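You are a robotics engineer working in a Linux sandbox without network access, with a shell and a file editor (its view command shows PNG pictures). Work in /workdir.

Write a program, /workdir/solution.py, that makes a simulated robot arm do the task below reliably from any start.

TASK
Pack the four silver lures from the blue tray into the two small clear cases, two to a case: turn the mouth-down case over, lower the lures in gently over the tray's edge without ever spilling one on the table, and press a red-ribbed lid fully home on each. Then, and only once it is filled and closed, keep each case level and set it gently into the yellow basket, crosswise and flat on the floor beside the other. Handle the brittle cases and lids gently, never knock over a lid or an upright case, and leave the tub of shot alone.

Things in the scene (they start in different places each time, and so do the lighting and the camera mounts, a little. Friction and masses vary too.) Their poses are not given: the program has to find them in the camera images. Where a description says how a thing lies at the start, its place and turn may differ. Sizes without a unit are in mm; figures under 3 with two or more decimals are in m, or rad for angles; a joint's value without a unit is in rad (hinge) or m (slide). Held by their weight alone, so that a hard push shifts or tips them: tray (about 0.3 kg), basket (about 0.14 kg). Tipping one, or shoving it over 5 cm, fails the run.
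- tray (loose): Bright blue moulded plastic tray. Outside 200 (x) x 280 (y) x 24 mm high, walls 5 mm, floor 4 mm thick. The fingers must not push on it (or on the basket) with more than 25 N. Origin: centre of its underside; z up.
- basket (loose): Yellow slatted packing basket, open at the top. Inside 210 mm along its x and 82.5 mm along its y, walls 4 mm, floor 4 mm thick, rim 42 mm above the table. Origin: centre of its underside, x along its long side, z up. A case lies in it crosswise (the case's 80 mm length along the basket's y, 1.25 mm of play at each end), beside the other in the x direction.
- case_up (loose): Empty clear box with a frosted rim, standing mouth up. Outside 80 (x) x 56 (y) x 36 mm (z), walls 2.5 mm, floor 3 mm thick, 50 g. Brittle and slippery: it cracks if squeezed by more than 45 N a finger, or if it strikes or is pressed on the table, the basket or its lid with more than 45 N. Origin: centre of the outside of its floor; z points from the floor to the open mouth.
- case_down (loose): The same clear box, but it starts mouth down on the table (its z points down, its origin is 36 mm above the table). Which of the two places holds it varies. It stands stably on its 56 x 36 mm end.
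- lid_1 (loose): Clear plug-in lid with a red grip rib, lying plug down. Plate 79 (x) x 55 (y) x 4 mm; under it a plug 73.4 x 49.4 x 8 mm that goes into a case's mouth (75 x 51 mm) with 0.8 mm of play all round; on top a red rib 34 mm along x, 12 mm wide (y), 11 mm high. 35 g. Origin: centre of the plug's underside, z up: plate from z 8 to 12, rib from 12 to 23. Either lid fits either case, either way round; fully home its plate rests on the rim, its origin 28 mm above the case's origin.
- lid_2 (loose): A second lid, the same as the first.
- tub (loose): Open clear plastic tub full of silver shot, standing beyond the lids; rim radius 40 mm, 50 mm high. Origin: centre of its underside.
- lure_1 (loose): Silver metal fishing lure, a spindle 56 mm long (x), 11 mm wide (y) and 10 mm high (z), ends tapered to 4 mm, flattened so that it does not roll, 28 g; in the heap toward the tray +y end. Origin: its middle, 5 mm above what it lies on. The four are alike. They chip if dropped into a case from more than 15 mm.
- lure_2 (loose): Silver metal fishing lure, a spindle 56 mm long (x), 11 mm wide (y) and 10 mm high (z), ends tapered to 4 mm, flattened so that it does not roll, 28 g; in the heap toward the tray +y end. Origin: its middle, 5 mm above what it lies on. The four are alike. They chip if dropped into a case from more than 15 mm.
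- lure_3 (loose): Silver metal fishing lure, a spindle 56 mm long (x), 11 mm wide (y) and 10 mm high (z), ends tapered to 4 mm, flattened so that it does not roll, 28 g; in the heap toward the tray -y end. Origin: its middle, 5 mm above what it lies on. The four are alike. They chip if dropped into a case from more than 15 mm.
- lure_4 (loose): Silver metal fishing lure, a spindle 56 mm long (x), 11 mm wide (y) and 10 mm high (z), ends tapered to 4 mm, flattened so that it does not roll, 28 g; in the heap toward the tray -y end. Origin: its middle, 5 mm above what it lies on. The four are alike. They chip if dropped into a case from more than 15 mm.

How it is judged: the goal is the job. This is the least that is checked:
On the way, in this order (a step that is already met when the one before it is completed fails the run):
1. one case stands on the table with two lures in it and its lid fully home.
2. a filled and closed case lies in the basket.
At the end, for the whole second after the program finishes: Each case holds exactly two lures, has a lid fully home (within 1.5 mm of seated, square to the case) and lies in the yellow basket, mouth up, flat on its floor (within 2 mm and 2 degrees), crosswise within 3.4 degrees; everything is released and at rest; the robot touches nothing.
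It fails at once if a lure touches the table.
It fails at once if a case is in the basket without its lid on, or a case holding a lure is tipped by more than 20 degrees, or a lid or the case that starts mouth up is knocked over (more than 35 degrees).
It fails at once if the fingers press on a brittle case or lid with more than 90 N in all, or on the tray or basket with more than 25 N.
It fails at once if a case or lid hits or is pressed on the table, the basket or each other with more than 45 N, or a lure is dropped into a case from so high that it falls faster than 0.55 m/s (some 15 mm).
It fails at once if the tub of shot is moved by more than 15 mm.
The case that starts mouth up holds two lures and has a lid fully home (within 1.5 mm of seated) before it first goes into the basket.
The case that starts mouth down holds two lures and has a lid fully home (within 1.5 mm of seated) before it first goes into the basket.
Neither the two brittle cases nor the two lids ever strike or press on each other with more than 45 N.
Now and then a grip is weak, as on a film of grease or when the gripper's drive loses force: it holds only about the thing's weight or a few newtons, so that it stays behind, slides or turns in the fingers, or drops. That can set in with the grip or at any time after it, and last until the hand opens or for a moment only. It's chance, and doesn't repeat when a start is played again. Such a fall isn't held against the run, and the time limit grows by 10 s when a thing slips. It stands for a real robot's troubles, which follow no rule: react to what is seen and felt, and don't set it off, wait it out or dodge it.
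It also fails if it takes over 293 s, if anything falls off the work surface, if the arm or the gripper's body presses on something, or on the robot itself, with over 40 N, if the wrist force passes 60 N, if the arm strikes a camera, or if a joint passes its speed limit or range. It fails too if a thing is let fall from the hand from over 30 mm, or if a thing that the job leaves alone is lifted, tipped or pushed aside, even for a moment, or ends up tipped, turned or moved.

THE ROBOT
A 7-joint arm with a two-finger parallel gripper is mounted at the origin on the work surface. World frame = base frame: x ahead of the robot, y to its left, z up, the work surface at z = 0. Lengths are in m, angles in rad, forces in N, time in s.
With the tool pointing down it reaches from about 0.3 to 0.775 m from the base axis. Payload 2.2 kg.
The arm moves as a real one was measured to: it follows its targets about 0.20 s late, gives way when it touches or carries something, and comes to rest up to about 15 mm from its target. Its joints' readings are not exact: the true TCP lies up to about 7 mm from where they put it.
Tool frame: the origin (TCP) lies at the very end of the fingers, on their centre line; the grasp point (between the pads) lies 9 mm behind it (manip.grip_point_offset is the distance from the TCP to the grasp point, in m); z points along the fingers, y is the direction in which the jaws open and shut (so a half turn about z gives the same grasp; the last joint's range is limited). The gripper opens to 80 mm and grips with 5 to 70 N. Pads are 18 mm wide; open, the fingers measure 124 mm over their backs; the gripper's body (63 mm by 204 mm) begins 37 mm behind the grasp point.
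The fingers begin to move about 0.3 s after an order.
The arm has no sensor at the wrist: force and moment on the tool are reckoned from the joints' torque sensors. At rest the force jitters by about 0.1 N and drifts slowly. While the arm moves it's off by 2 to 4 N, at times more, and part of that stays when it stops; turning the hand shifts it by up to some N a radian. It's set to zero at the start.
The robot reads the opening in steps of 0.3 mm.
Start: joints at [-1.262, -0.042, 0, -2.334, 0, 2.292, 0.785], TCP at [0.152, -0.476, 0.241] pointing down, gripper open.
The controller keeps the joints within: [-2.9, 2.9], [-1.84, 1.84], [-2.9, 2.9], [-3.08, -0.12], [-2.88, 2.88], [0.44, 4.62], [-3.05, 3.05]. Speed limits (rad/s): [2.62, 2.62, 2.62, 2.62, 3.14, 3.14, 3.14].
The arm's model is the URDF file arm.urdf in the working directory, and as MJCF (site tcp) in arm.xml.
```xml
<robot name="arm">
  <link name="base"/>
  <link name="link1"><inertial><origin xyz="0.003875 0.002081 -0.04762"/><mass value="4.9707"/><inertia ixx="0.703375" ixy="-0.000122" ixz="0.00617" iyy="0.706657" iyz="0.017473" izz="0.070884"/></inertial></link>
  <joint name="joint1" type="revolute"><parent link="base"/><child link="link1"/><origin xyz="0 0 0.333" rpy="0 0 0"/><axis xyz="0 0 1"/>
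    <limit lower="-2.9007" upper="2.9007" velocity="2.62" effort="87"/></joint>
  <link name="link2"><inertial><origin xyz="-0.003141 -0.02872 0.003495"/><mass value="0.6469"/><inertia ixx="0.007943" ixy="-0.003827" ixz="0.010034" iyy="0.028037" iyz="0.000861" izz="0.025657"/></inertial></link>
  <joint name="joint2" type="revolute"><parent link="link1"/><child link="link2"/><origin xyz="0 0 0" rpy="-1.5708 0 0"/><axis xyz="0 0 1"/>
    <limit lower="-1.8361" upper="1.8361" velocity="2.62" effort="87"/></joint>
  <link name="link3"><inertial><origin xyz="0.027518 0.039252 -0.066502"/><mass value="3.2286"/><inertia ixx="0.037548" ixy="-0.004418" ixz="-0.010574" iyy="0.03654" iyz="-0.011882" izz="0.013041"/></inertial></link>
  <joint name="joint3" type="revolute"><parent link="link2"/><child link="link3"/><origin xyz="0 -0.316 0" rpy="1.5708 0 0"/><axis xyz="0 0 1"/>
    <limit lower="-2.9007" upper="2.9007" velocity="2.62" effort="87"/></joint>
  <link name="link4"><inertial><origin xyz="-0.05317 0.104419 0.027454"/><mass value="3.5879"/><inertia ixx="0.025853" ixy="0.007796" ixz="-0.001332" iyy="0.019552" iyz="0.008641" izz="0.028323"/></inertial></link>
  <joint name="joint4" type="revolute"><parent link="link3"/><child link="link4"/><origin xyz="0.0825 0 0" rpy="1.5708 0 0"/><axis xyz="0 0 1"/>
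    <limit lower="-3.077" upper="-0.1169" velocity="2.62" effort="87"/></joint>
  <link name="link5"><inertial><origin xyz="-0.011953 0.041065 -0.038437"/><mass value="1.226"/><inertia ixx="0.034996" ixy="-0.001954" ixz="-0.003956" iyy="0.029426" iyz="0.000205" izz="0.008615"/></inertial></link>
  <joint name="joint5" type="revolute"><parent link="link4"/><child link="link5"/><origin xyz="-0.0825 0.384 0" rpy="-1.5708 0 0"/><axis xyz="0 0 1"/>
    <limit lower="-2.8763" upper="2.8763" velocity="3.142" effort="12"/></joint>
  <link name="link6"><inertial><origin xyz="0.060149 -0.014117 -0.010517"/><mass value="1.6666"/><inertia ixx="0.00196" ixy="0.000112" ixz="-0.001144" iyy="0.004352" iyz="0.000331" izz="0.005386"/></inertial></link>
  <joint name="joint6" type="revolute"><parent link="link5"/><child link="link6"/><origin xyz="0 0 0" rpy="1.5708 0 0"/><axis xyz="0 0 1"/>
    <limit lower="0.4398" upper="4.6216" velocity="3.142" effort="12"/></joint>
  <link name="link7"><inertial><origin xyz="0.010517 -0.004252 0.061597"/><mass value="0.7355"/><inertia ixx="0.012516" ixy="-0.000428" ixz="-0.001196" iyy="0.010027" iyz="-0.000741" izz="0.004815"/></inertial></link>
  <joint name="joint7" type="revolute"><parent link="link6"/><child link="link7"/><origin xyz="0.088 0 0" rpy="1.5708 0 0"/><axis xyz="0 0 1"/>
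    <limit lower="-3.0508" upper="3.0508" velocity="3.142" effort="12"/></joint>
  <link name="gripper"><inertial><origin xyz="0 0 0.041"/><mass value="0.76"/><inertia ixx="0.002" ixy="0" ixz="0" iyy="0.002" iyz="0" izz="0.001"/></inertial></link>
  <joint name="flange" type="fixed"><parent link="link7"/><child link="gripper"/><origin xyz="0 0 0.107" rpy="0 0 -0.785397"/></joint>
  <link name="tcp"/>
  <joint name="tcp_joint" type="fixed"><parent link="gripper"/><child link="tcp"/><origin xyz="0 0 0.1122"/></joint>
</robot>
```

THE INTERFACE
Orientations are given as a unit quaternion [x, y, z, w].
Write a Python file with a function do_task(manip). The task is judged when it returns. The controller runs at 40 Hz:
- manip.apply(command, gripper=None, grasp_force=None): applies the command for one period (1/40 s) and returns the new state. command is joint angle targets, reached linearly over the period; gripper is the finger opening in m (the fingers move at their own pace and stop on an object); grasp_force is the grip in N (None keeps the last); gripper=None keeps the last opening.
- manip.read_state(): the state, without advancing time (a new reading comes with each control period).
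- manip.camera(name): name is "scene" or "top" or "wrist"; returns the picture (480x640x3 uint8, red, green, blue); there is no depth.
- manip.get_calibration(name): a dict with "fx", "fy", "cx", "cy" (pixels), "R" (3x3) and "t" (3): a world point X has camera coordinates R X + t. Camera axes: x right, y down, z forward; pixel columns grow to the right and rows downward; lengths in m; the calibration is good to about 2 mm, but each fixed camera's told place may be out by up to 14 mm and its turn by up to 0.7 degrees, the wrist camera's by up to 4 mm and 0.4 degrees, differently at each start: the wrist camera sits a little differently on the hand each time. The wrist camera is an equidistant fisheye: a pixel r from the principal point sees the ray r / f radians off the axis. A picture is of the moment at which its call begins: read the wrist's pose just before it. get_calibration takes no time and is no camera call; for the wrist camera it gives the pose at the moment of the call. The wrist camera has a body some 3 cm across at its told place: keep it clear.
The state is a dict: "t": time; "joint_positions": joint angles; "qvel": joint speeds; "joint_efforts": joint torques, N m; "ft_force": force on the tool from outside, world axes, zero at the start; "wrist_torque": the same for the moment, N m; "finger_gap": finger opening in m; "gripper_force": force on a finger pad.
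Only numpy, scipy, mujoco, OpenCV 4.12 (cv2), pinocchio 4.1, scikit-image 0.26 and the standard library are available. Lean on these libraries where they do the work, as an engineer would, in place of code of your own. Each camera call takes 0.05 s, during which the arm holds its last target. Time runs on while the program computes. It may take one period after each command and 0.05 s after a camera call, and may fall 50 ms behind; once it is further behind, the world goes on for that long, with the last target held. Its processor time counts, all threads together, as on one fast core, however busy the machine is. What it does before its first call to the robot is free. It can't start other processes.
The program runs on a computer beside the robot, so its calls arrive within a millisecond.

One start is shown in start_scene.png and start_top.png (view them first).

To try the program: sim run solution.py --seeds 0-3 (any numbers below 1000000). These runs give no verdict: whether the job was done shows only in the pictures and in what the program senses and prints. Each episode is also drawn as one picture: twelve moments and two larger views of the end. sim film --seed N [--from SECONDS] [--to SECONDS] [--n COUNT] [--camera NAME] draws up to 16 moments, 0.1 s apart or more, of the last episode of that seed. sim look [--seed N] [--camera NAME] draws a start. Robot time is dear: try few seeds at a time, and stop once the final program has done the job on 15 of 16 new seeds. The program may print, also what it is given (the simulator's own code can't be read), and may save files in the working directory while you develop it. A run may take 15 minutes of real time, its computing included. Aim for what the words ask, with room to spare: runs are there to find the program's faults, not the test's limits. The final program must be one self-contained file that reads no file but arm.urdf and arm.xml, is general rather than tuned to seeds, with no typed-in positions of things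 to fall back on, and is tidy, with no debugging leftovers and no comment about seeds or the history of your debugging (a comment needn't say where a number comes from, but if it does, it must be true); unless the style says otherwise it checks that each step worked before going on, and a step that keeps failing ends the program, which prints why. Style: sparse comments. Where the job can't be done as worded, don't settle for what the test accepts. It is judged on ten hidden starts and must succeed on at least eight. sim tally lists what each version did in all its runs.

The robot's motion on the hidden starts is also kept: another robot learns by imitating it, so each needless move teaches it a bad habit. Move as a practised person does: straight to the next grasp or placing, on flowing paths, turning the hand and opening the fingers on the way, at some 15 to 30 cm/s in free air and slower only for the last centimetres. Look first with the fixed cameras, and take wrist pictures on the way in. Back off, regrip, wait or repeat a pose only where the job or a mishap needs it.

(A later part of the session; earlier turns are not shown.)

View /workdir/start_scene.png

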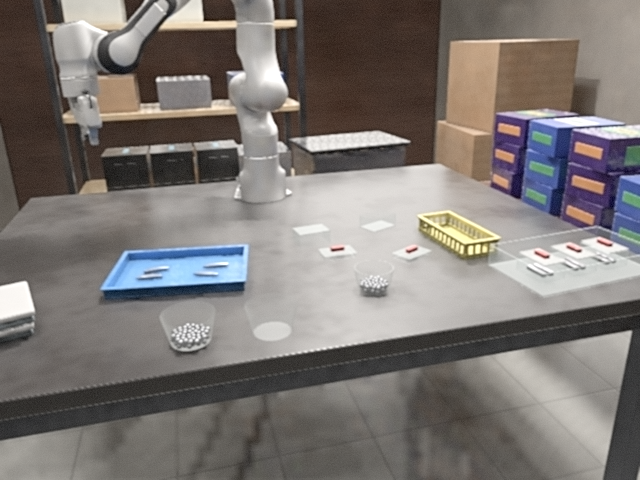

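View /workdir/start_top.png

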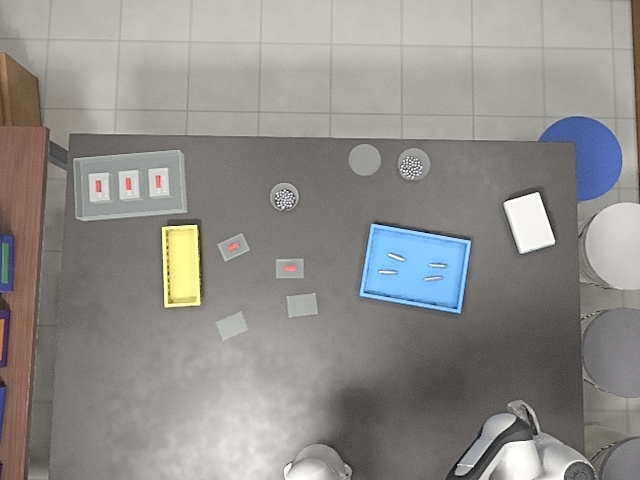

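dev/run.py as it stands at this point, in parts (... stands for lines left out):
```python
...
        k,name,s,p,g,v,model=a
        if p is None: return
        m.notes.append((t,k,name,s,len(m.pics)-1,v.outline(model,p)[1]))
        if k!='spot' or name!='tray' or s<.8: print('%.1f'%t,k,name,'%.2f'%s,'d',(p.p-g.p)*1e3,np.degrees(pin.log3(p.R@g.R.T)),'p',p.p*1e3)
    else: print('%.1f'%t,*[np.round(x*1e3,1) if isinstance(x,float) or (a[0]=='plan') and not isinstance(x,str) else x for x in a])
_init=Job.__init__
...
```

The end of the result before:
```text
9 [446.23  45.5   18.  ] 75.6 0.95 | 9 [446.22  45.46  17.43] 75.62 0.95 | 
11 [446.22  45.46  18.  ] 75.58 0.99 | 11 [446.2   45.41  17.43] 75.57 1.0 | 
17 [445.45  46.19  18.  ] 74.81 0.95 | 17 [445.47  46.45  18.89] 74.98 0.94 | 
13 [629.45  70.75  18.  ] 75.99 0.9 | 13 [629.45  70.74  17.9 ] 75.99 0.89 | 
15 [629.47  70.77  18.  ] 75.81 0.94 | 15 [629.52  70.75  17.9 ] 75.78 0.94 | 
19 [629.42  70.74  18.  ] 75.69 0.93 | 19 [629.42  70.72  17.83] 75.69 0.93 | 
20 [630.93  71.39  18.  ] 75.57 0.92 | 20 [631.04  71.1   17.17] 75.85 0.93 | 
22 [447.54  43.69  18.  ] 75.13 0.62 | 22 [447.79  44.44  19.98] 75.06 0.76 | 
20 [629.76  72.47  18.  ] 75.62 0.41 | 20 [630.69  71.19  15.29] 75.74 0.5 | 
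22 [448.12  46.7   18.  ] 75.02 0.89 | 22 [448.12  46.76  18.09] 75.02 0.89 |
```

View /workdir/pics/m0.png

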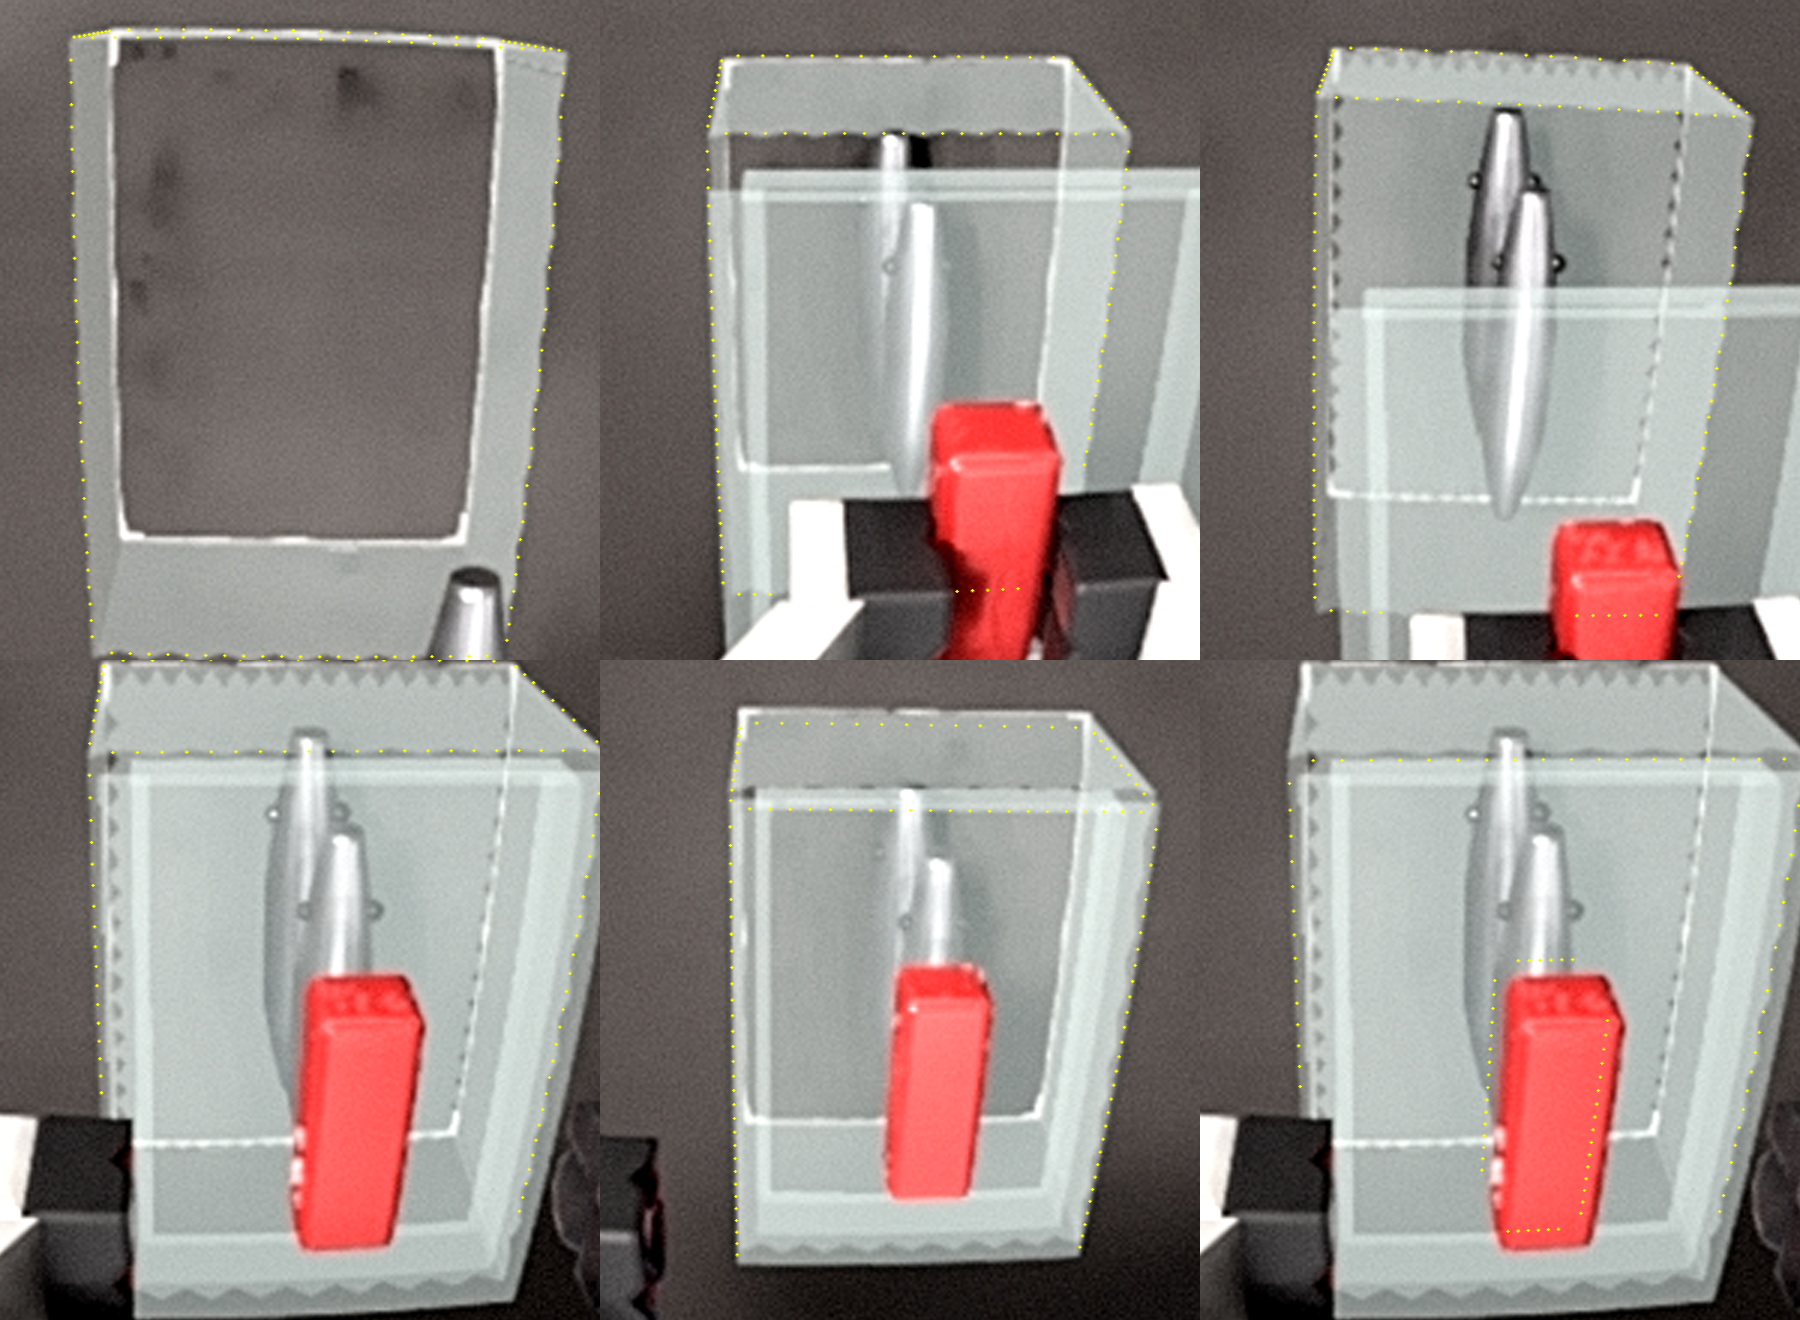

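```bash
cd /workdir; cat > dev/t7.py <<'E'
from lib import *
from fake import Fake
a=Arm(Fake())
for x,y in ((.4,-.08),(.42,.28),(.52,.1),(.64,0),(.64,.2)):
  for yaw in (1.0,1.57,2.2):
    q=a.q.copy(); g0=a.base.copy(); g1=np.array([x,y,.07,yaw,0])
    for s in np.linspace(0,1,100): q=a.solve(g0+(g1-g0)*s,q,.02)
    out=[]
    for sg in (1,-1):
        Q=[q]
        for l in np.linspace(0,1.1*sg,45)[1:]: Q.append(a.solve(np.array([x,y,.07,yaw,l]),Q[-1],0))
        Q=np.array(Q); r=abs(np.diff(Q,axis=0))/.025/[2.62,2.62,2.62,2.62,3.14,3.14,3.14]
        pin.forwardKinematics(a.model,a.data,Q[-1])
        out+=[r.max().round(2),min((Q-a.LOW).min(),(a.HIGH-Q).min()).round(2),round(a.data.oMi[6].translation[2],2)]
    print(x,y,yaw,*out)
E
python3 dev/t7.py
```

```text
0.4 -0.08 1.0 0.72 0.36 0.24 0.94 0.33 0.24
0.4 -0.08 1.57 0.89 0.36 0.24 0.86 0.36 0.24
0.4 -0.08 2.2 1.39 0.32 0.25 0.63 0.36 0.24
0.42 0.28 1.0 0.47 0.68 0.25 0.48 0.37 0.1
0.42 0.28 1.57 0.37 0.68 0.24 0.62 0.49 0.18
0.42 0.28 2.2 0.49 0.68 0.24 0.49 0.68 0.22
0.52 0.1 1.0 0.4 0.77 0.24 0.58 0.46 0.16
0.52 0.1 1.57 0.41 0.77 0.24 0.47 0.73 0.21
0.52 0.1 2.2 0.56 0.74 0.24 0.44 0.77 0.23
0.64 0 1.0 0.77 0.53 0.23 0.44 0.43 0.18
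0.64 0 1.57 0.31 0.93 0.23 0.31 0.64 0.21
0.64 0 2.2 0.52 1.07 0.24 1.41 0.36 0.22
0.64 0.2 1.0 41.96 0.0 0.23 0.56 0.39 0.14
0.64 0.2 1.57 0.4 0.63 0.23 0.32 0.5 0.19
0.64 0.2 2.2 0.33 0.99 0.23 0.43 0.46 0.21
```

```bash
cd /workdir/dev; python3 - <<'E'
from ed import *
rep("    SAG = 2.0\n","    TOP_SPEED = np.array([2.62, 2.62, 2.62, 2.62, 3.14, 3.14, 3.14])\n    SAG = 2.0\n")
between("    def add(self, delta","    def halt(",'''    def rehearse(self, start, delta, q=None):
        """The least time in which the joints could make this move, and where they would end."""
        path = [self.solve(start, self.q if q is None else q, 0)]
        for share in np.linspace(0, 1, 17)[1:]:
            path.append(self.solve(start + share * delta, path[-1], np.linalg.norm(delta[:2]) / 6))
        if np.linalg.norm(self.frame(path[-1]).p - (start + delta)[:3]) > 0.002:
            return np.inf, path[-1]
        return 16 * np.max(abs(np.diff(path, axis=0)) / self.TOP_SPEED), path[-1]

    def add(self, delta, start=None, speed=0.26, spin=1.2, span=0.0, ramp=0.4):
        delta = np.r_[delta, np.zeros(5 - len(delta))]
        cruise = max(np.linalg.norm(delta[:3]) / speed, np.linalg.norm(delta[3:]) / spin)
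        if cruise > 0.3 and delta[[0, 1, 3, 4]].any():
            cruise = max(cruise, self.rehearse(self.goal, delta)[0] / 0.6)
            if cruise > 8:
                raise Failure("the next place is out of reach")
        ramp = min(ramp, max(0.2, np.sqrt(cruise * ramp)))
        span = max(span, cruise + ramp, 2 * ramp)
        start = self.clock if start is None else max(start, self.clock)
        self.strokes.append(Stroke(delta, start, span, max(ramp, min(span - cruise, span / 2))))
        return self.strokes[-1]

''')
rep('''        late = self.now - self.clock
        if late > 3.5 * DT:
            for s in self.strokes:
                s.start += late
''','''        stalled = max(0.0, self.now - self.clock - 0.13)
        for s in self.strokes:
            s.start += stalled
''')
rep("plane = g + 3 * np.clip","plane = (g + b) / 2 + 3 * np.clip")
between("CASE = np.array(","LID = np.array",'''CASE_BODY = np.array(loop(40, 28.1, -18, CLEAR, 1, 1) + posts(39.9, 28.1, -18, 18, CLEAR))
CASE = np.r_[CASE_BODY, loop(39.85, 28.05, 18, CLEAR, 0, -1, 2.7)]
''')
rep("CLOSED = np.r_[CASE, ","CLOSED = np.r_[CASE_BODY, ")
rep("    lures: int = 0\n","    lures: int = 0\n    packed: bool = False\n")
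rep('''.T))) * MM

''','''.T))) * MM

    @property
    def clearance(self):
        return (self.pose @ self.points())[:, 2].min()

''')
rep('''def survey(top):''','''def lures_anywhere(view, centre, half, z):
    """Lure-sized streaks that stand out from whatever lies around them, clearest first."""
    picture, grid = view.plan(centre, half + 0.04, z, MM)
    detail = picture - cv2.medianBlur(picture.astype(np.uint8), 35)
    odd = np.clip(np.linalg.norm(cv2.blur(detail, (2, 2), anchor=(0, 0)), axis=2) / 45, 0, 1)
    odd = cv2.morphologyEx(odd, cv2.MORPH_CLOSE, np.ones((3, 3)))
    x, y = np.meshgrid(*[np.arange(-40, 41)] * 2)
    yaws, scores = np.radians(range(0, 180, 6)), []
    for yaw in yaws:
        u, v = x * np.cos(yaw) + y * np.sin(yaw), y * np.cos(yaw) - x * np.sin(yaw)
        body = (abs(u) < 28) & (abs(v) < 5.5 - 3.5 * (u / 28) ** 2)
        flanks = (abs(u) < 28) & (abs(abs(v) - 10) < 2.5)
        ends = (abs(abs(u) - 35) < 5) & (abs(v) < 4)
        kernel = body / body.sum() - 0.7 * flanks / flanks.sum() - 0.7 * ends / ends.sum()
        scores.append(cv2.filter2D(odd, -1, kernel.astype(np.float32)))
    best, found = np.max(scores, axis=0), []
    peaks = (best == cv2.dilate(best, np.ones((15, 15)))) & (best > 0.25)
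    for i, j in np.argwhere(peaks[40:-40, 40:-40]) + 40:
        lure = make("lure", *grid[i, j, :2], yaws[np.argmax([s[i, j] for s in scores])])
        lure.pose.p[2] = z
        if view.visible(lure.pose @ np.outer((-0.015, 0, 0.015), EX)).all():
            found.append((best[i, j], lure))
    note("streaks", [(round(float(s), 2), (t.pose.p / MM).round()) for s, t in found])
    return [lure for _, lure in sorted(found, key=lambda f: -f[0])]


def survey(top):''')
rep("top.plan((0.55, 0), (0.37, 0.7)","top.plan((0.54, 0), (0.32, 0.65)")
rep("if width > 0.04 and length < 0.12]","if width > 0.04 and length < 0.35]")
rep("width / MM / 2, 55))","width / MM / 2, 58))")
between("class Job:","def note(",'''class Job:
    CELL = 0.004
    SLOTS = (0.038, -0.047)

    def __init__(self, manip):
        self.arm = Arm(manip)
        self.grasp_offset = manip.grip_point_offset
        top, scene = (View(manip.camera(n), manip.get_calibration(n)) for n in ("top", "scene"))
        self.eye = Eye(manip, self.arm)
        self.tray, self.basket, self.lids, self.cases, self.lures, self.clutter = survey(top)
        mouth_down(scene, self.lids, self.cases).pose.R *= [-1, 1, -1]
        self.held = self.hold = None
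        self.least_gap, self.shaken = 0.0, False
        self.facing = 0.0
        self.facing = self.heading(self.basket.pose.yaw + np.pi / 2, self.basket.pose.p, 0.0)

    @property
    def things(self):
        return [self.tray, self.basket, *self.lids, *self.cases, *self.lures, *self.clutter]

    # ---- moving

    def heading(self, yaw, place, loyalty=0.5):
        """Of the two hand yaws along `yaw`, the one that suits the last joint and the rest of the job."""
        easy = np.arctan2(place[1], place[0]) + np.pi / 4
        aim = easy + loyalty * (self.facing - easy)
        return aim + wrap(yaw - aim, np.pi)

    def heights(self, without=None, margin=0.012):
        """A function giving the height of whatever lies under or near each point."""
        chart = np.zeros((500, 500), np.float32)
        corners = [t.pose @ t.points() for t in self.things if t not in (without, self.held)]
        for c in sorted(corners, key=lambda c: c[:, 2].max()):
            hull = cv2.convexHull(np.rint(c[:, 1::-1] / self.CELL + 250).astype(np.int32))
            cv2.fillConvexPoly(chart, hull, float(c[:, 2].max()))
            cv2.polylines(chart, [hull], True, float(c[:, 2].max()), round(2 * margin / self.CELL))

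        def lookup(points):
            cells = np.clip(np.rint(points / self.CELL + 250).astype(int), 0, 499)
            return chart[cells[..., 0], cells[..., 1]]
        return lookup

    def until(self, time):
        while self.arm.clock < time:
            self.tick()

    def tick(self):
        arm, thing = self.arm, self.held
        arm.tick()
        if thing and arm.gap < self.least_gap:
            self.held, thing.lost = None, True
            thing.pose = arm.frame() @ self.hold
            thing.pose.p[2] -= max(0.0, thing.clearance)
            raise Mishap(f"the {thing.name} slipped out of the fingers")
        if thing and arm.state["gripper_force"] < 0.6 * arm.squeeze:
            self.shaken = True

    def travel(self, goal, margin=0.014):
        """Plans an arc to `goal` over whatever is in the way; returns its sideways stroke."""
        arm, start = self.arm, self.arm.goal
        across = arm.add((goal - start) * [1, 1, 0, 1, 1])
        reach = np.linalg.norm(across.delta * [1, 1, 0, 0.1, 0.1])
        slack = MM / max(reach, 2 * MM)
        shares = np.linspace(slack, 1 - slack, 24)
        points = hand_points(max(arm.gap, arm.opening), self.eye.mount.p)
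        if self.held:
            points = np.r_[points, self.hold @ self.held.points(4)]
        swept = np.array([hand_pose(start + s * across.delta) @ points for s in shares])
        need = start[2] + margin + (self.heights()(swept) - swept[..., 2]).max(axis=1)
        top = max(need.max(), start[2], goal[2] + min(0.012, reach / 8))
        rise, fall = top - start[2] + 1e-6, top - goal[2] + 1e-6
        times = across.time_to(shares)
        up = arm.add(rise * EZ, speed=0.18, ramp=0.3)
        across.start += max(0, np.max(up.time_to((need - margin / 2 - start[2]) / rise) - times))
        down = arm.add(-fall * EZ, speed=0.2, span=min(fall / 0.05 + 0.3, across.span))
        allowed = (top - need + margin / 2) / fall
        earliest = np.where(allowed < 1, times - down.time_to(allowed), -np.inf).max()
        down.start = max(across.start + earliest, across.end + 0.2 - down.span, arm.clock)
        return across

    def approach(self, goal, height, opening):
        """Travels to `height` above `goal`, opening on the way, and takes a picture on arriving."""
        across = self.travel(goal + above(height))
        self.until(min(across.start + 0.1, across.end - 0.75) if opening > 0.05 else across.start + 0.1)
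        self.arm.grip(opening)
        self.until(max(across.end - 0.15, self.arm.clock + 0.2 + abs(self.arm.gap - opening) / 0.15))
        return self.eye.picture()

    def carry(self, goal, lead):
        """Carries the held thing toward `goal()`, replanning if it shifts in the fingers.
        Returns a picture taken `lead` seconds before it gets there."""
        arm = self.arm
        across = self.travel(goal())
        look = across.start + 0.3
        for _ in range(8):
            while arm.clock < min(look, across.end - lead):
                self.tick()
                if self.shaken:
                    look, self.shaken = min(look, arm.clock + 0.2), False
            arrived, look = arm.clock >= across.end - lead, np.inf
            view = self.eye.picture()
            if self.check_hold(view):
                arm.halt(coast=0.3)
                across = self.travel(goal())
                self.until(arm.clock + 0.3)
            elif arrived:
                break
        return view

    def descend(self, goal, speed=0.12):
        """Sinks to `goal`, lining up with it well before the end."""
        arm = self.arm
        arm.add((goal - arm.goal) * [1, 1, 0, 1, 1], speed=0.08, spin=0.8, ramp=0.25)
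        lined_up = max(s.end for s in arm.strokes if s.delta[[0, 1, 3, 4]].any() or s is arm.strokes[-1])
        down = arm.add((goal[2] - arm.goal[2]) * EZ, speed=speed, ramp=0.35)
        down.start = max(down.start, lined_up + 0.25 - down.span)

    def blocked(self, lag):
        arm = self.arm
        return arm.lag[2] < -lag and arm.jacobian(arm.joints, arm.tcp)[2] @ arm.state["qvel"] > -0.006

    def lower(self, goal, gate, tolerance=0.001, beyond=0.004):
        """Sinks to height `gate` above `goal` and, once lined up, gently on until it is blocked.
        Returns how far above `goal` the hand came to rest."""
        arm = self.arm
        self.descend(goal + above(gate), speed=0.09)
        ready = arm.end - 0.15
        while arm.clock < ready or (np.linalg.norm(arm.lag[:2]) > tolerance and arm.clock < ready + 1):
            self.tick()
            if self.blocked(0.0035):
                break
        else:
            quick = max(0.0, gate - 0.016)
            slow = arm.add((quick - gate - beyond) * EZ, speed=0.02, ramp=0.2)
            if quick:
                arm.add(-quick * EZ, start=slow.start + 0.25, span=0.55)
            done = arm.end + 0.05
            while arm.clock < done and not self.blocked(0.002):
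                self.tick()
        arm.halt()
        return arm.frame().p[2] - goal[2]

    def ease(self):
        """Stops pressing down."""
        self.arm.halt()
        self.arm.add(max(0.0, self.arm.frame().p[2] - self.arm.goal[2]) * EZ, ramp=0.15)

    # ---- gripping

    def grasp(self, thing, width, force):
        arm, opening = self.arm, self.arm.opening
        order = arm.end - 0.17
        while arm.clock < order:
            self.tick()
            if self.blocked(0.004):
                self.ease()
                thing.lost = True
                raise Mishap(f"the fingers came down on something at the {thing.name}")
        arm.grip(0.0, force)
        deadline = arm.clock + 0.75 + (opening - width) / 0.1
        while arm.clock < deadline and arm.state["gripper_force"] < 0.7 * force:
            self.tick()
        missed = abs(arm.gap - width) > 0.003
        if missed or arm.state["gripper_force"] < 0.7 * force:
            arm.grip(opening)
            self.until(arm.clock + 0.55)
            thing.lost = missed
            raise Mishap(f"the fingers missed the {thing.name}" if missed else f"weak grip on the {thing.name}")
        self.held, self.shaken = thing, False
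        self.least_gap = 0.3 * width if width < 0.02 else 0.85 * width
        hold = arm.frame().inverse @ thing.pose
        axes = hold.R if hold.R[1, 1] > 0 else hold.R * [-1, -1, 1]
        self.hold = Pose(hold.p * [1, 0, 1], turn(0, np.arctan2(axes[0, 2], axes[2, 2])))

    def release(self, opening):
        arm, thing = self.arm, self.held
        thing.pose, self.held = arm.frame() @ self.hold, None
        self.ease()
        free = min(opening - 0.0008, arm.gap + 0.004)
        arm.grip(opening)
        deadline = arm.clock + 0.8
        self.until(arm.clock + 0.35)
        while arm.gap < free and arm.clock < deadline:
            self.tick()

    def carrying(self, target):
        """The hand goal that puts the held thing at `target`, either way round."""
        goals = [hand_goal(Pose(target.p, turn(a) @ target.R) @ self.hold.inverse) for a in (0, np.pi)]
        goal = min(goals, key=lambda g: abs(wrap(g[3] - self.heading(g[3], target.p))))
        goal[3] = self.heading(goal[3], target.p)
        return goal

    def reaching(self, thing, height):
        """The hand goal square to the thing's top, with the fingertips at `height` in its frame."""
        yaw = self.heading(thing.pose.yaw, thing.pose.p)
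        return np.r_[thing.pose @ (height * EZ), yaw, np.arcsin(thing.pose.R[:, 2] @ along(yaw))]

    # ---- looking

    def spot(self, view, thing, radius=0.02, learn=True, enough=0.6):
        """Updates a thing's pose from the picture; says whether it was seen."""
        guess = Pose(thing.pose.p - thing.clearance * EZ, thing.pose.R)
        standing = abs(thing.clearance) < 0.003 and abs(guess.R[2]).max() > 0.99999
        if standing:
            turns = (0,) if thing.seen else (0, -0.06, 0.06)
            pose, share = view.find(thing.model, [Pose(guess.p, turn(a) @ guess.R) for a in turns], radius,
                                    UPRIGHT * [1, 1, 3 if learn else 0.03, 1, 1, 1])
        else:
            pose, share = view.find(thing.model, [thing.pose], radius, TUMBLED / 5)
        note("spot", thing.name, share, pose, guess, view, thing.model)
        if share < enough:
            return False
        if standing and learn:
            pose = self.eye.learn(view, thing.model, pose, guess.p[2])
        if not thing.seen and thing is self.tray:
            for other in self.things:
                if not other.seen:
                    other.pose = Pose(other.pose.p + (pose.p - guess.p) * [1, 1, 0], other.pose.R)
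        thing.pose, thing.seen = pose, True
        return True

    def glance(self):
        """Takes a picture in passing and updates all that is well in view."""
        view = self.eye.picture()
        for thing in (self.tray, self.basket, *self.lids, *self.cases):
            middle = view.project(thing.pose.p) - view.centre
            if np.linalg.norm(middle) < 290 and np.mean(view.visible(thing.pose @ thing.model[::4, :3])) > 0.7:
                self.spot(view, thing, radius=0.035 if thing is self.tray else 0.025, enough=0.75)
                self.tick()

    def need(self, thing, view, **options):
        if not self.spot(view, thing, **options):
            thing.lost = True
            raise Mishap(f"the {thing.name} is not where it was")

    def check_hold(self, view):
        """Measures how the held thing sits in the fingers; says whether it has shifted in them."""
        view, model, before = view.from_hand(), self.held.model, self.hold
        pose, share = view.refine(model, before, GRIPPED, (4, 3, 2))
        note("hold", self.held.name, share, pose, before, view, model)
        if share < 0.75:
            near = view.refine(model, before, SLIPPED, (14, 10, 7, 4, 3, 2))
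            if near[1] < 0.8:
                pivot = Pose(-self.grasp_offset * EZ, np.eye(3))
                limit = 96 if model is CASE else 30
                guesses = [Pose(pivot.p + z * EZ, turn(0, pitch)) @ pivot.inverse @ before
                           for z in (0, 0.005, 0.01, 0.016) for pitch in np.radians(range(-limit, limit + 1, 6))]
                near = max(near, view.find(model, guesses, 0.012, SLIPPED, tries=4), key=lambda f: f[1])
            note("slid", self.held.name, near[1], near[0], before, view, model)
            if near[1] > share + 0.12:
                pose, share = near
        if share < 0.5:
            return False
        self.hold = pose
        corners = self.held.points()
        return np.linalg.norm(pose @ corners - before @ corners, axis=1).max() > 0.005

    def overlook(self, place):
        self.travel(np.r_[place[:2], 0.13, self.heading(self.arm.goal[3], place), 0])
        self.until(self.arm.end + 0.05)
        return self.eye.picture()

    def recover(self, thing):
        """Looks for a case, a lid or the basket that is no longer where it was put."""
        view = self.overlook(thing.pose.p)
        empty = thing.model is CASE and not thing.lures
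        if empty:
            rests = [(0, 0.018), (np.pi / 2, 0.04)]
        else:
            rests = [(0, -thing.low[2] * MM + lift) for lift in (0.002, 0.03)]
        twins = [t for t in self.things if t.name == thing.name and t is not thing]
        guesses = [Pose(np.r_[thing.pose.p[:2] + shift, z], turn(thing.pose.yaw + a, pitch))
                   for pitch, z in rests for a in np.radians(range(-88, 89, 8))
                   for shift in product((-0.045, 0, 0.045), repeat=2)]
        if empty:
            guesses += [Pose(g.p, g.R @ turn(0, np.pi)) for g in guesses]
        found = [pose for _, pose in view.search(thing.model, guesses, 0.03)
                 if all(np.linalg.norm((pose.p - t.pose.p)[:2]) > 0.04 for t in twins)][:10]
        if empty:
            found += [Pose(f.p, f.R @ turn(0, np.pi)) for f in found[:4]]
        fits = [view.refine(thing.model, f, TUMBLED, (12, 8, 6, 4, 3, 2)) for f in found]
        pose, share = max(fits, key=lambda f: f[1], default=(None, 0))
        note("recover", thing.name, share, pose, thing.pose, view, thing.model)
        if share < 0.55:
            thing.pose.p[:2] += 0.04 * along(self.arm.now)[:2]
            raise Mishap(f"cannot find the {thing.name}")
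        thing.pose, thing.lost, thing.seen, thing.packed = pose, False, True, False
        level = turn(pose.yaw) @ np.rint(turn(-pose.yaw) @ pose.R)
        if abs(pose.R[2]).max() > np.cos(0.06) and abs(np.linalg.det(level) - 1) < 0.01:
            thing.pose = view.refine(thing.model, Pose(pose.p, level), UPRIGHT, (4, 3, 2))[0]
        if thing.model is CLOSED:
            self.check_lid(thing, view)

    def check_lid(self, case, view):
        """After a fall: if the lid is no longer home, it counts as a loose lid again."""
        body = view.refine(CASE_BODY, case.pose, GRIPPED * 3, (4, 3, 2))[0]
        pose, share = view.refine(LID, case.pose @ Pose(LID_HOME * EZ, np.eye(3)), TUMBLED, (8, 5, 3, 2))
        rise = (body.inverse @ pose @ (np.array(list(product((-37, 37), (-25, 25), [0]))) * MM))[:, 2] - LID_HOME
        note("rise", rise / MM, share)
        if share < 0.5 or rise.max() > 0.004:
            lid = make("lid", *pose.p[:2], pose.yaw)
            lid.pose, lid.lost = pose, share < 0.5
            self.lids.append(lid)
            case.pose, case.model, case.high = body, CASE, (40, 28, 18)

    def recover_lure(self, lure):
        """A lure that fell into a case stays there; any other is found to be picked up again."""
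        hand = self.arm.frame().p
        case = min(self.cases, key=lambda t: np.linalg.norm(t.pose.p - lure.pose.p))
        inside = covers(case, lure.pose.p, -0.01) and hand[2] < 0.04
        if not inside:
            view = self.overlook(lure.pose.p)
            others = [t.pose.p for t in self.lures if t is not lure]
            found = lures_on_tray(view, self.tray, lure.pose.p[:2], 0.13, MM)
            found += lures_anywhere(view, lure.pose.p[:2], 0.11, 0.006)
            found = [t for t in found if all(np.linalg.norm((t.pose.p - p)[:2]) > 0.012 for p in others)]
            loose = [t for t in found if not any(covers(c, t.pose.p, 0.012) for c in self.cases)
                     and not any(covers(c, t.pose.p, -0.02) and not covers(c, t.pose.p, -0.0) for c in self.lids)
                     and not any(covers(c, t.pose.p, 0.0) for c in (self.basket, *self.clutter))]
            if loose:
                lure.pose, lure.lost = loose[0].pose, False
                lure.pose.p[2] = 0.005 + max([0.0] + [z for t, z in [(self.tray, 0.004)]
                                                      + [(lid, 0.012) for lid in self.lids]
                                                      if covers(t, lure.pose.p, -0.005)])
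                return
            if not (covers(case, lure.pose.p, 0.04) and any(covers(case, t.pose.p, 0) for t in found)):
                lure.pose.p[:2] += 0.05 * along(self.arm.now)[:2]
                raise Mishap("cannot find the lure")
        if case.lures == 2:
            raise Failure("a third lure fell into a case")
        self.lures.remove(lure)
        case.lures += 1

    # ---- turning the case over

    def plan_quarter(self, case):
        """Chooses the grasp for a quarter turn and the nearest clear place to end it.
        Returns the hand's pose relative to the case and the case's pose after the turn."""
        arm, heights = self.arm, self.heights(case)
        points = hand_points(0.07, self.eye.mount.p)
        standing = abs(case.pose.R[2, 2]) < 0.5
        here = case.pose.p * [1, 1, 0]
        yaw = self.heading(case.pose.yaw, here)
        tangent = self.heading(np.arctan2(here[1], here[0]) + np.pi / 2, here)
        new_yaw = np.clip(yaw, tangent - 0.35, tangent + 0.35)
        steps = np.arange(-0.2, 0.21, 0.02)
        spots = here + np.array(list(product(steps, steps, [0.0])))
        spots = spots[(abs(np.hypot(*spots.T[:2]) - 0.53) < 0.11) & (spots[:, 0] > 0.38)]
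        footprint = np.array(list(product(np.linspace(-0.055, 0.055, 7), np.linspace(-0.05, 0.05, 6), [0])))
        spots = spots[heights(spots[:, None] + footprint @ turn(new_yaw).T).max(axis=1) == 0]

        def grip(heading, sense, lean, upright):
            """Hand goal relative to the point of the table under the case's middle."""
            u, z = (0.003, 0.062) if upright else (0.022, 0.021)
            tool = hand_pose(np.r_[0, 0, 0, heading, lean]).R
            return np.r_[sense * u * along(heading) + z * EZ + self.grasp_offset * tool[:, 2], heading, lean]

        def room(goal, places):
            swept = places[:, None] + hand_pose(goal) @ points
            return np.minimum((swept[..., 2] - heights(swept))[:, 16:].min(axis=1), 0.015)

        plans = []
        senses = [np.sign(case.pose.R[:, 2] @ along(yaw))] if standing else [1, -1]
        for sense, size in product(senses, (45, 55, 63) if standing else (27, 35, 45)):
            lean = sense * np.radians(size)
            first = grip(yaw, sense, lean, standing)
            last = grip(new_yaw, -sense, lean - sense * np.pi / 2, not standing)
            rooms = np.minimum(room(first, here[None]), room(last, spots))
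            if not standing:
                rooms = np.minimum(rooms, room(grip(new_yaw, sense, sense * np.radians(55), True), spots))
            cost = (np.linalg.norm(spots - here, axis=1) - 30 * rooms + abs(size - 45) / 2000
                    + 0.4 * np.linalg.norm(spots - self.tray.pose.p, axis=1))
            for i in np.argsort(cost)[:1]:
                start, end = first + np.r_[here, 0, 0], last + np.r_[spots[i], 0, 0]
                reach_time, q = arm.rehearse(arm.goal, start - arm.goal)
                time = reach_time + arm.rehearse(start, end - start, q)[0]
                after = Pose(spots[i] + (0.018 if standing else 0.04) * EZ,
                             turn(new_yaw, -sense * np.pi / 2) @ turn(-yaw) @ case.pose.R)
                if rooms[i] > 0.002 and time < 6:
                    plans.append((cost[i] + 0.02 * time, start, after, rooms[i], time))
        if not plans:
            raise Failure("no room to turn the case over")
        _, start, after, rooms, time = min(plans, key=lambda p: p[0])
        note("plan", rooms, time, start, after.p)
        return case.pose.inverse @ hand_pose(start), after

    def quarter_turn(self, case):
        arm = self.arm
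        grip, target = self.plan_quarter(case)
        planned_at = case.pose.p

        def grasp_goal():
            goal = hand_goal(case.pose @ grip)
            goal[3] = self.heading(goal[3], case.pose.p)
            return goal

        if np.linalg.norm(arm.goal[:3] - grasp_goal()[:3]) < 0.03 and arm.opening > 0.065:
            self.until(arm.add(grasp_goal() - arm.goal).end - 0.5)
            self.need(case, self.eye.picture(), radius=0.008, learn=False)
            arm.add(grasp_goal() - arm.goal, span=0.5)
        elif case.seen:
            self.need(case, self.approach(grasp_goal(), 0.045, 0.07))
            self.descend(grasp_goal())
        else:
            arm.grip(0.07)
            across = self.travel(grasp_goal() + above(0.045))
            for share in (0.4, 0.58, 0.76):
                self.until(across.start + share * across.span)
                self.glance()
            arm.add((grasp_goal() - arm.goal) * [1, 1, 0, 1, 1], span=0.6)
            self.until(across.end - 0.2)
            self.need(case, self.eye.picture(), radius=0.03)
            self.descend(grasp_goal())
        target.p[:2] += (case.pose.p - planned_at)[:2]
        self.grasp(case, 0.056, 20)
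        self.carry(lambda: self.carrying(self.nearest_rest(target)) + above(0.018), 0.15)
        target = self.nearest_rest(target)
        excess = self.lower(self.carrying(target), 0.006, beyond=0.015)
        note("set", excess)
        self.release(0.07)
        case.pose = Pose(np.r_[case.pose.p[:2], target.p[2]], target.R)
        if abs(excess) > 0.004:
            case.lost = True
            raise Mishap("the case did not come down flat")

    def nearest_rest(self, target):
        """`target`, or another face to set the case on if it has turned too far in the fingers."""
        yaw = self.carrying(target)[3]
        for quarters in (0, 1, -1, 2):
            R = turn(yaw, quarters * np.pi / 2) @ turn(-yaw) @ target.R
            rest = Pose(np.r_[target.p[:2], 0.018 if abs(R[2, 2]) > 0.5 else 0.04], R)
            goal = self.carrying(rest)
            swept = (hand_pose(goal) @ hand_points(0.07, self.eye.mount.p))[16:]
            if abs(goal[4]) < 1.2 and np.min(swept[:, 2] - self.heights(margin=0.004)(swept)) > 0:
                return rest
        return target

    # ---- lures

    def add_lure(self, case):
        arm = self.arm
        if not self.held:
            self.pick_lure(min(self.lures, key=lambda t: np.linalg.norm(t.pose.p - case.pose.p)))
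        lure = self.held

        def release_goal():
            # The fingers flare, so they fit only 23 mm into the mouth. The second lure rests on the first.
            yaw = self.heading(case.pose.yaw, case.pose.p)
            offset = (0.005, 0.0007, -0.0045) if case.lures == 0 else (-0.005, -0.0015, -0.002)
            return np.r_[case.pose.p + turn(yaw) @ offset, yaw, 0]

        self.until(self.travel(release_goal() + above(0.045)).end - 0.3)
        self.need(case, self.eye.picture())
        excess = self.lower(release_goal(), 0.008, beyond=0.0)
        note("in", excess, arm.gap)
        if excess > (0.003 if arm.gap > 0.0105 else 0.006):
            self.put_back()
            raise Mishap("the lure would not go down into the case")
        self.release(arm.gap + 0.002)
        self.until(arm.clock + 0.05)
        if arm.state["gripper_force"] > 1:
            arm.grip(arm.gap - 0.001)
            self.until(arm.clock + 0.4)
        self.lures.remove(lure)
        case.lures += 1

    def pick_lure(self, lure):
        on_tray = covers(self.tray, lure.pose.p, -0.005)
        view = self.approach(self.reaching(lure, -0.002), 0.036, 0.021 if on_tray else 0.026)
        if on_tray:
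            self.spot(view, self.tray, radius=0.01)
        near = lures_on_tray(view, self.tray, lure.pose.p[:2], 0.055, 0.6 * MM) if on_tray else []
        near = near or lures_anywhere(view, lure.pose.p[:2], 0.015, lure.pose.p[2])[:1]
        near = [t for t in near if np.linalg.norm(t.pose.p - lure.pose.p) < 0.025]
        note("lure", [(t.pose.p - lure.pose.p) / MM for t in near])
        if not near:
            lure.lost = True
            raise Mishap("the lure is not where it was")
        lure.pose, lure.seen = min(near, key=lambda t: np.linalg.norm(t.pose.p - lure.pose.p)).pose, True
        self.descend(self.reaching(lure, -0.002))
        self.grasp(lure, 0.011, 15)

    def put_back(self):
        """Lays the held lure in the middle of the tray, to be gripped afresh."""
        lure = self.held
        goal = np.r_[self.tray.pose.p + 0.007 * EZ, self.arm.goal[3], 0]
        self.until(self.travel(goal + above(0.05)).end - 0.1)
        self.lower(goal, 0.014)
        self.release(0.021)
        lure.pose = make("lure", *goal[:2], goal[3]).pose

    # ---- lids

    def close(self, case):
        arm = self.arm
        lid = self.held or min(self.lids, key=lambda t: np.linalg.norm(t.pose.p - case.pose.p))

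        def home():
            return self.carrying(case.pose @ Pose(LID_HOME * EZ, np.eye(3)))

        if not self.held:
            self.need(lid, self.approach(self.reaching(lid, 0.0138), 0.042, 0.026))
            self.descend(self.reaching(lid, 0.0138))
            self.grasp(lid, 0.012, 20)
        if np.linalg.norm((home() - arm.goal) * [1, 1, 1, 0.04, 0.04]) > 0.002:
            view = self.carry(lambda: home() + above(0.03), 0.15)
            self.need(case, view, radius=0.008, learn=False, enough=0.5)
            excess = self.lower(home(), 0.0115, tolerance=0.0004)
            note("lid", excess, arm.lag / MM)
            if excess > 0.0015:
                self.ease()
                raise Mishap("the lid did not go home")
        self.until(arm.add(-0.003 * EZ).end)
        self.release(0.022)
        self.lids.remove(lid)
        case.pose = Pose(np.r_[lid.pose.p[:2], case.pose.p[2]], case.pose.R)
        case.model, case.high = CLOSED, (40, 28, 33)

    # ---- basket

    def seat(self, slot):
        basket = self.basket.pose
        outward = basket.R[:, 0] * np.sign(basket.R[:, 0] @ basket.p)
        return Pose(basket.p + slot * outward + 0.022 * EZ, turn(basket.yaw + np.pi / 2))

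    def seated(self, case, slot):
        miss = self.seat(slot).inverse @ case.pose
        return (np.all(abs(miss.p) < [0.004, 0.008, 0.003]) and miss.R[2, 2] > np.cos(0.04)
                and abs(wrap(miss.yaw, np.pi)) < 0.055)

    def pack(self, case, slot):
        arm = self.arm
        if not self.held:
            if self.seated(case, slot):
                case.packed = True
                return
            opening = 0.063 if covers(self.basket, case.pose.p, 0) else 0.068
            if np.linalg.norm((arm.goal - self.reaching(case, -0.001))[:2]) < 0.01 and arm.goal[2] < 0.05:
                arm.grip(opening)
                self.until(arm.add(0.012 * EZ, span=0.7).end - 0.1)
                view = self.eye.picture()
            else:
                view = self.approach(self.reaching(case, -0.001), 0.05, opening)
            self.need(case, view, radius=0.008, learn=False, enough=0.5)
            self.descend(self.reaching(case, -0.001))
            self.grasp(case, 0.056, 25)
        view = self.carry(lambda: self.carrying(self.seat(slot)) + above(0.055), 0.25)
        self.need(self.basket, view, radius=0.025, enough=0.45)
        excess = self.lower(self.carrying(self.seat(slot)), 0.042, tolerance=0.0006, beyond=0.006)
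        note("basket", excess, arm.lag / MM)
        if abs(excess) > 0.002:
            self.ease()
            raise Mishap("the case did not reach the basket's floor")
        self.release(0.063)
        case.packed = True

    def inspect(self):
        """Rises clear of the basket and checks that both cases lie in it as they should."""
        self.until(self.arm.add(0.1 * EZ, speed=0.2).end)
        view = self.eye.picture()
        for case in self.cases:
            pose, share = view.find(CLOSED, [case.pose], 0.006, TUMBLED / 10)
            note("final", "case", share, pose, case.pose, view, CLOSED)
            if share < 0.4 or abs(pose.p[2] - 0.022) > 0.005 or pose.R[2, 2] < np.cos(0.09):
                case.lost = True
                raise Mishap("a case does not lie flat in the basket")

    # ---- sequence

    def step(self):
        """Does the next thing that the job needs; returns True when there is nothing left."""
        def nearest(cases, place):
            return min(cases, key=lambda t: np.linalg.norm(t.pose.p - place))

        lost = [t for t in self.things if t.lost]
        inverted = [t for t in self.cases if t.pose.R[2, 2] < 0.8]
        unfilled = [t for t in self.cases if t.lures < 2]
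        unclosed = [t for t in self.cases if t.model is CASE]
        unpacked = [t for t in self.cases if not t.packed]
        if lost:
            (self.recover_lure if lost[0].name == "lure" else self.recover)(lost[0])
        elif inverted:
            if inverted[0].lures or abs(inverted[0].pose.R[2, 1]) > 0.3:
                raise Failure("a case has fallen on its side")
            self.quarter_turn(inverted[0])
        elif unfilled:
            # The farther case first, so that no lure is carried over a full one.
            self.add_lure(max(unfilled, key=lambda t: np.linalg.norm(t.pose.p - self.tray.pose.p)))
        elif unclosed:
            lid = nearest(self.lids, self.arm.goal[:3])
            self.close(nearest(unclosed, self.arm.goal[:3] if self.held else lid.pose.p))
        elif unpacked:
            case = self.held or nearest(unpacked, self.arm.goal[:3])
            free = [s for s in self.SLOTS if not any(
                t is not case and np.linalg.norm(t.pose.p - self.seat(s).p) < 0.04 for t in self.cases)]
            self.pack(case, next((s for s in free if self.seated(case, s)), (free or self.SLOTS)[0]))
        else:
            self.inspect()
            return True
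        return False

    def progress(self):
        return sum(t.lures + (t.model is CLOSED) + t.packed + round(t.pose.R[2, 2]) for t in self.cases)

    def run(self):
        best, mishaps = self.progress(), 0
        while True:
            try:
                if self.step():
                    return
            except Mishap as mishap:
                print(f"{self.arm.now:.1f} s: {mishap}")
                self.arm.halt(coast=0.25)
                mishaps += 1
                if mishaps > 6:
                    raise Failure(f"{mishap}, after {mishaps} tries at this step")
            if self.progress() > best:
                best, mishaps = self.progress(), 0


''')
rep('''@dataclass
class Pose:''','''def above(height):
    return np.array([0, 0, height, 0, 0])


@dataclass
class Pose:''')
save()
E
cd ..; sed -i "s/if k!='spot' or name!='tray' or s<.8:/if not (k=='spot' and s>.85 and (name=='tray' or t<3)) and not (k=='hold' and s>.85 and np.abs(p.p-g.p).max()<.0005):/" dev/run.py; sim run dev/run.py --seeds 1-3
```

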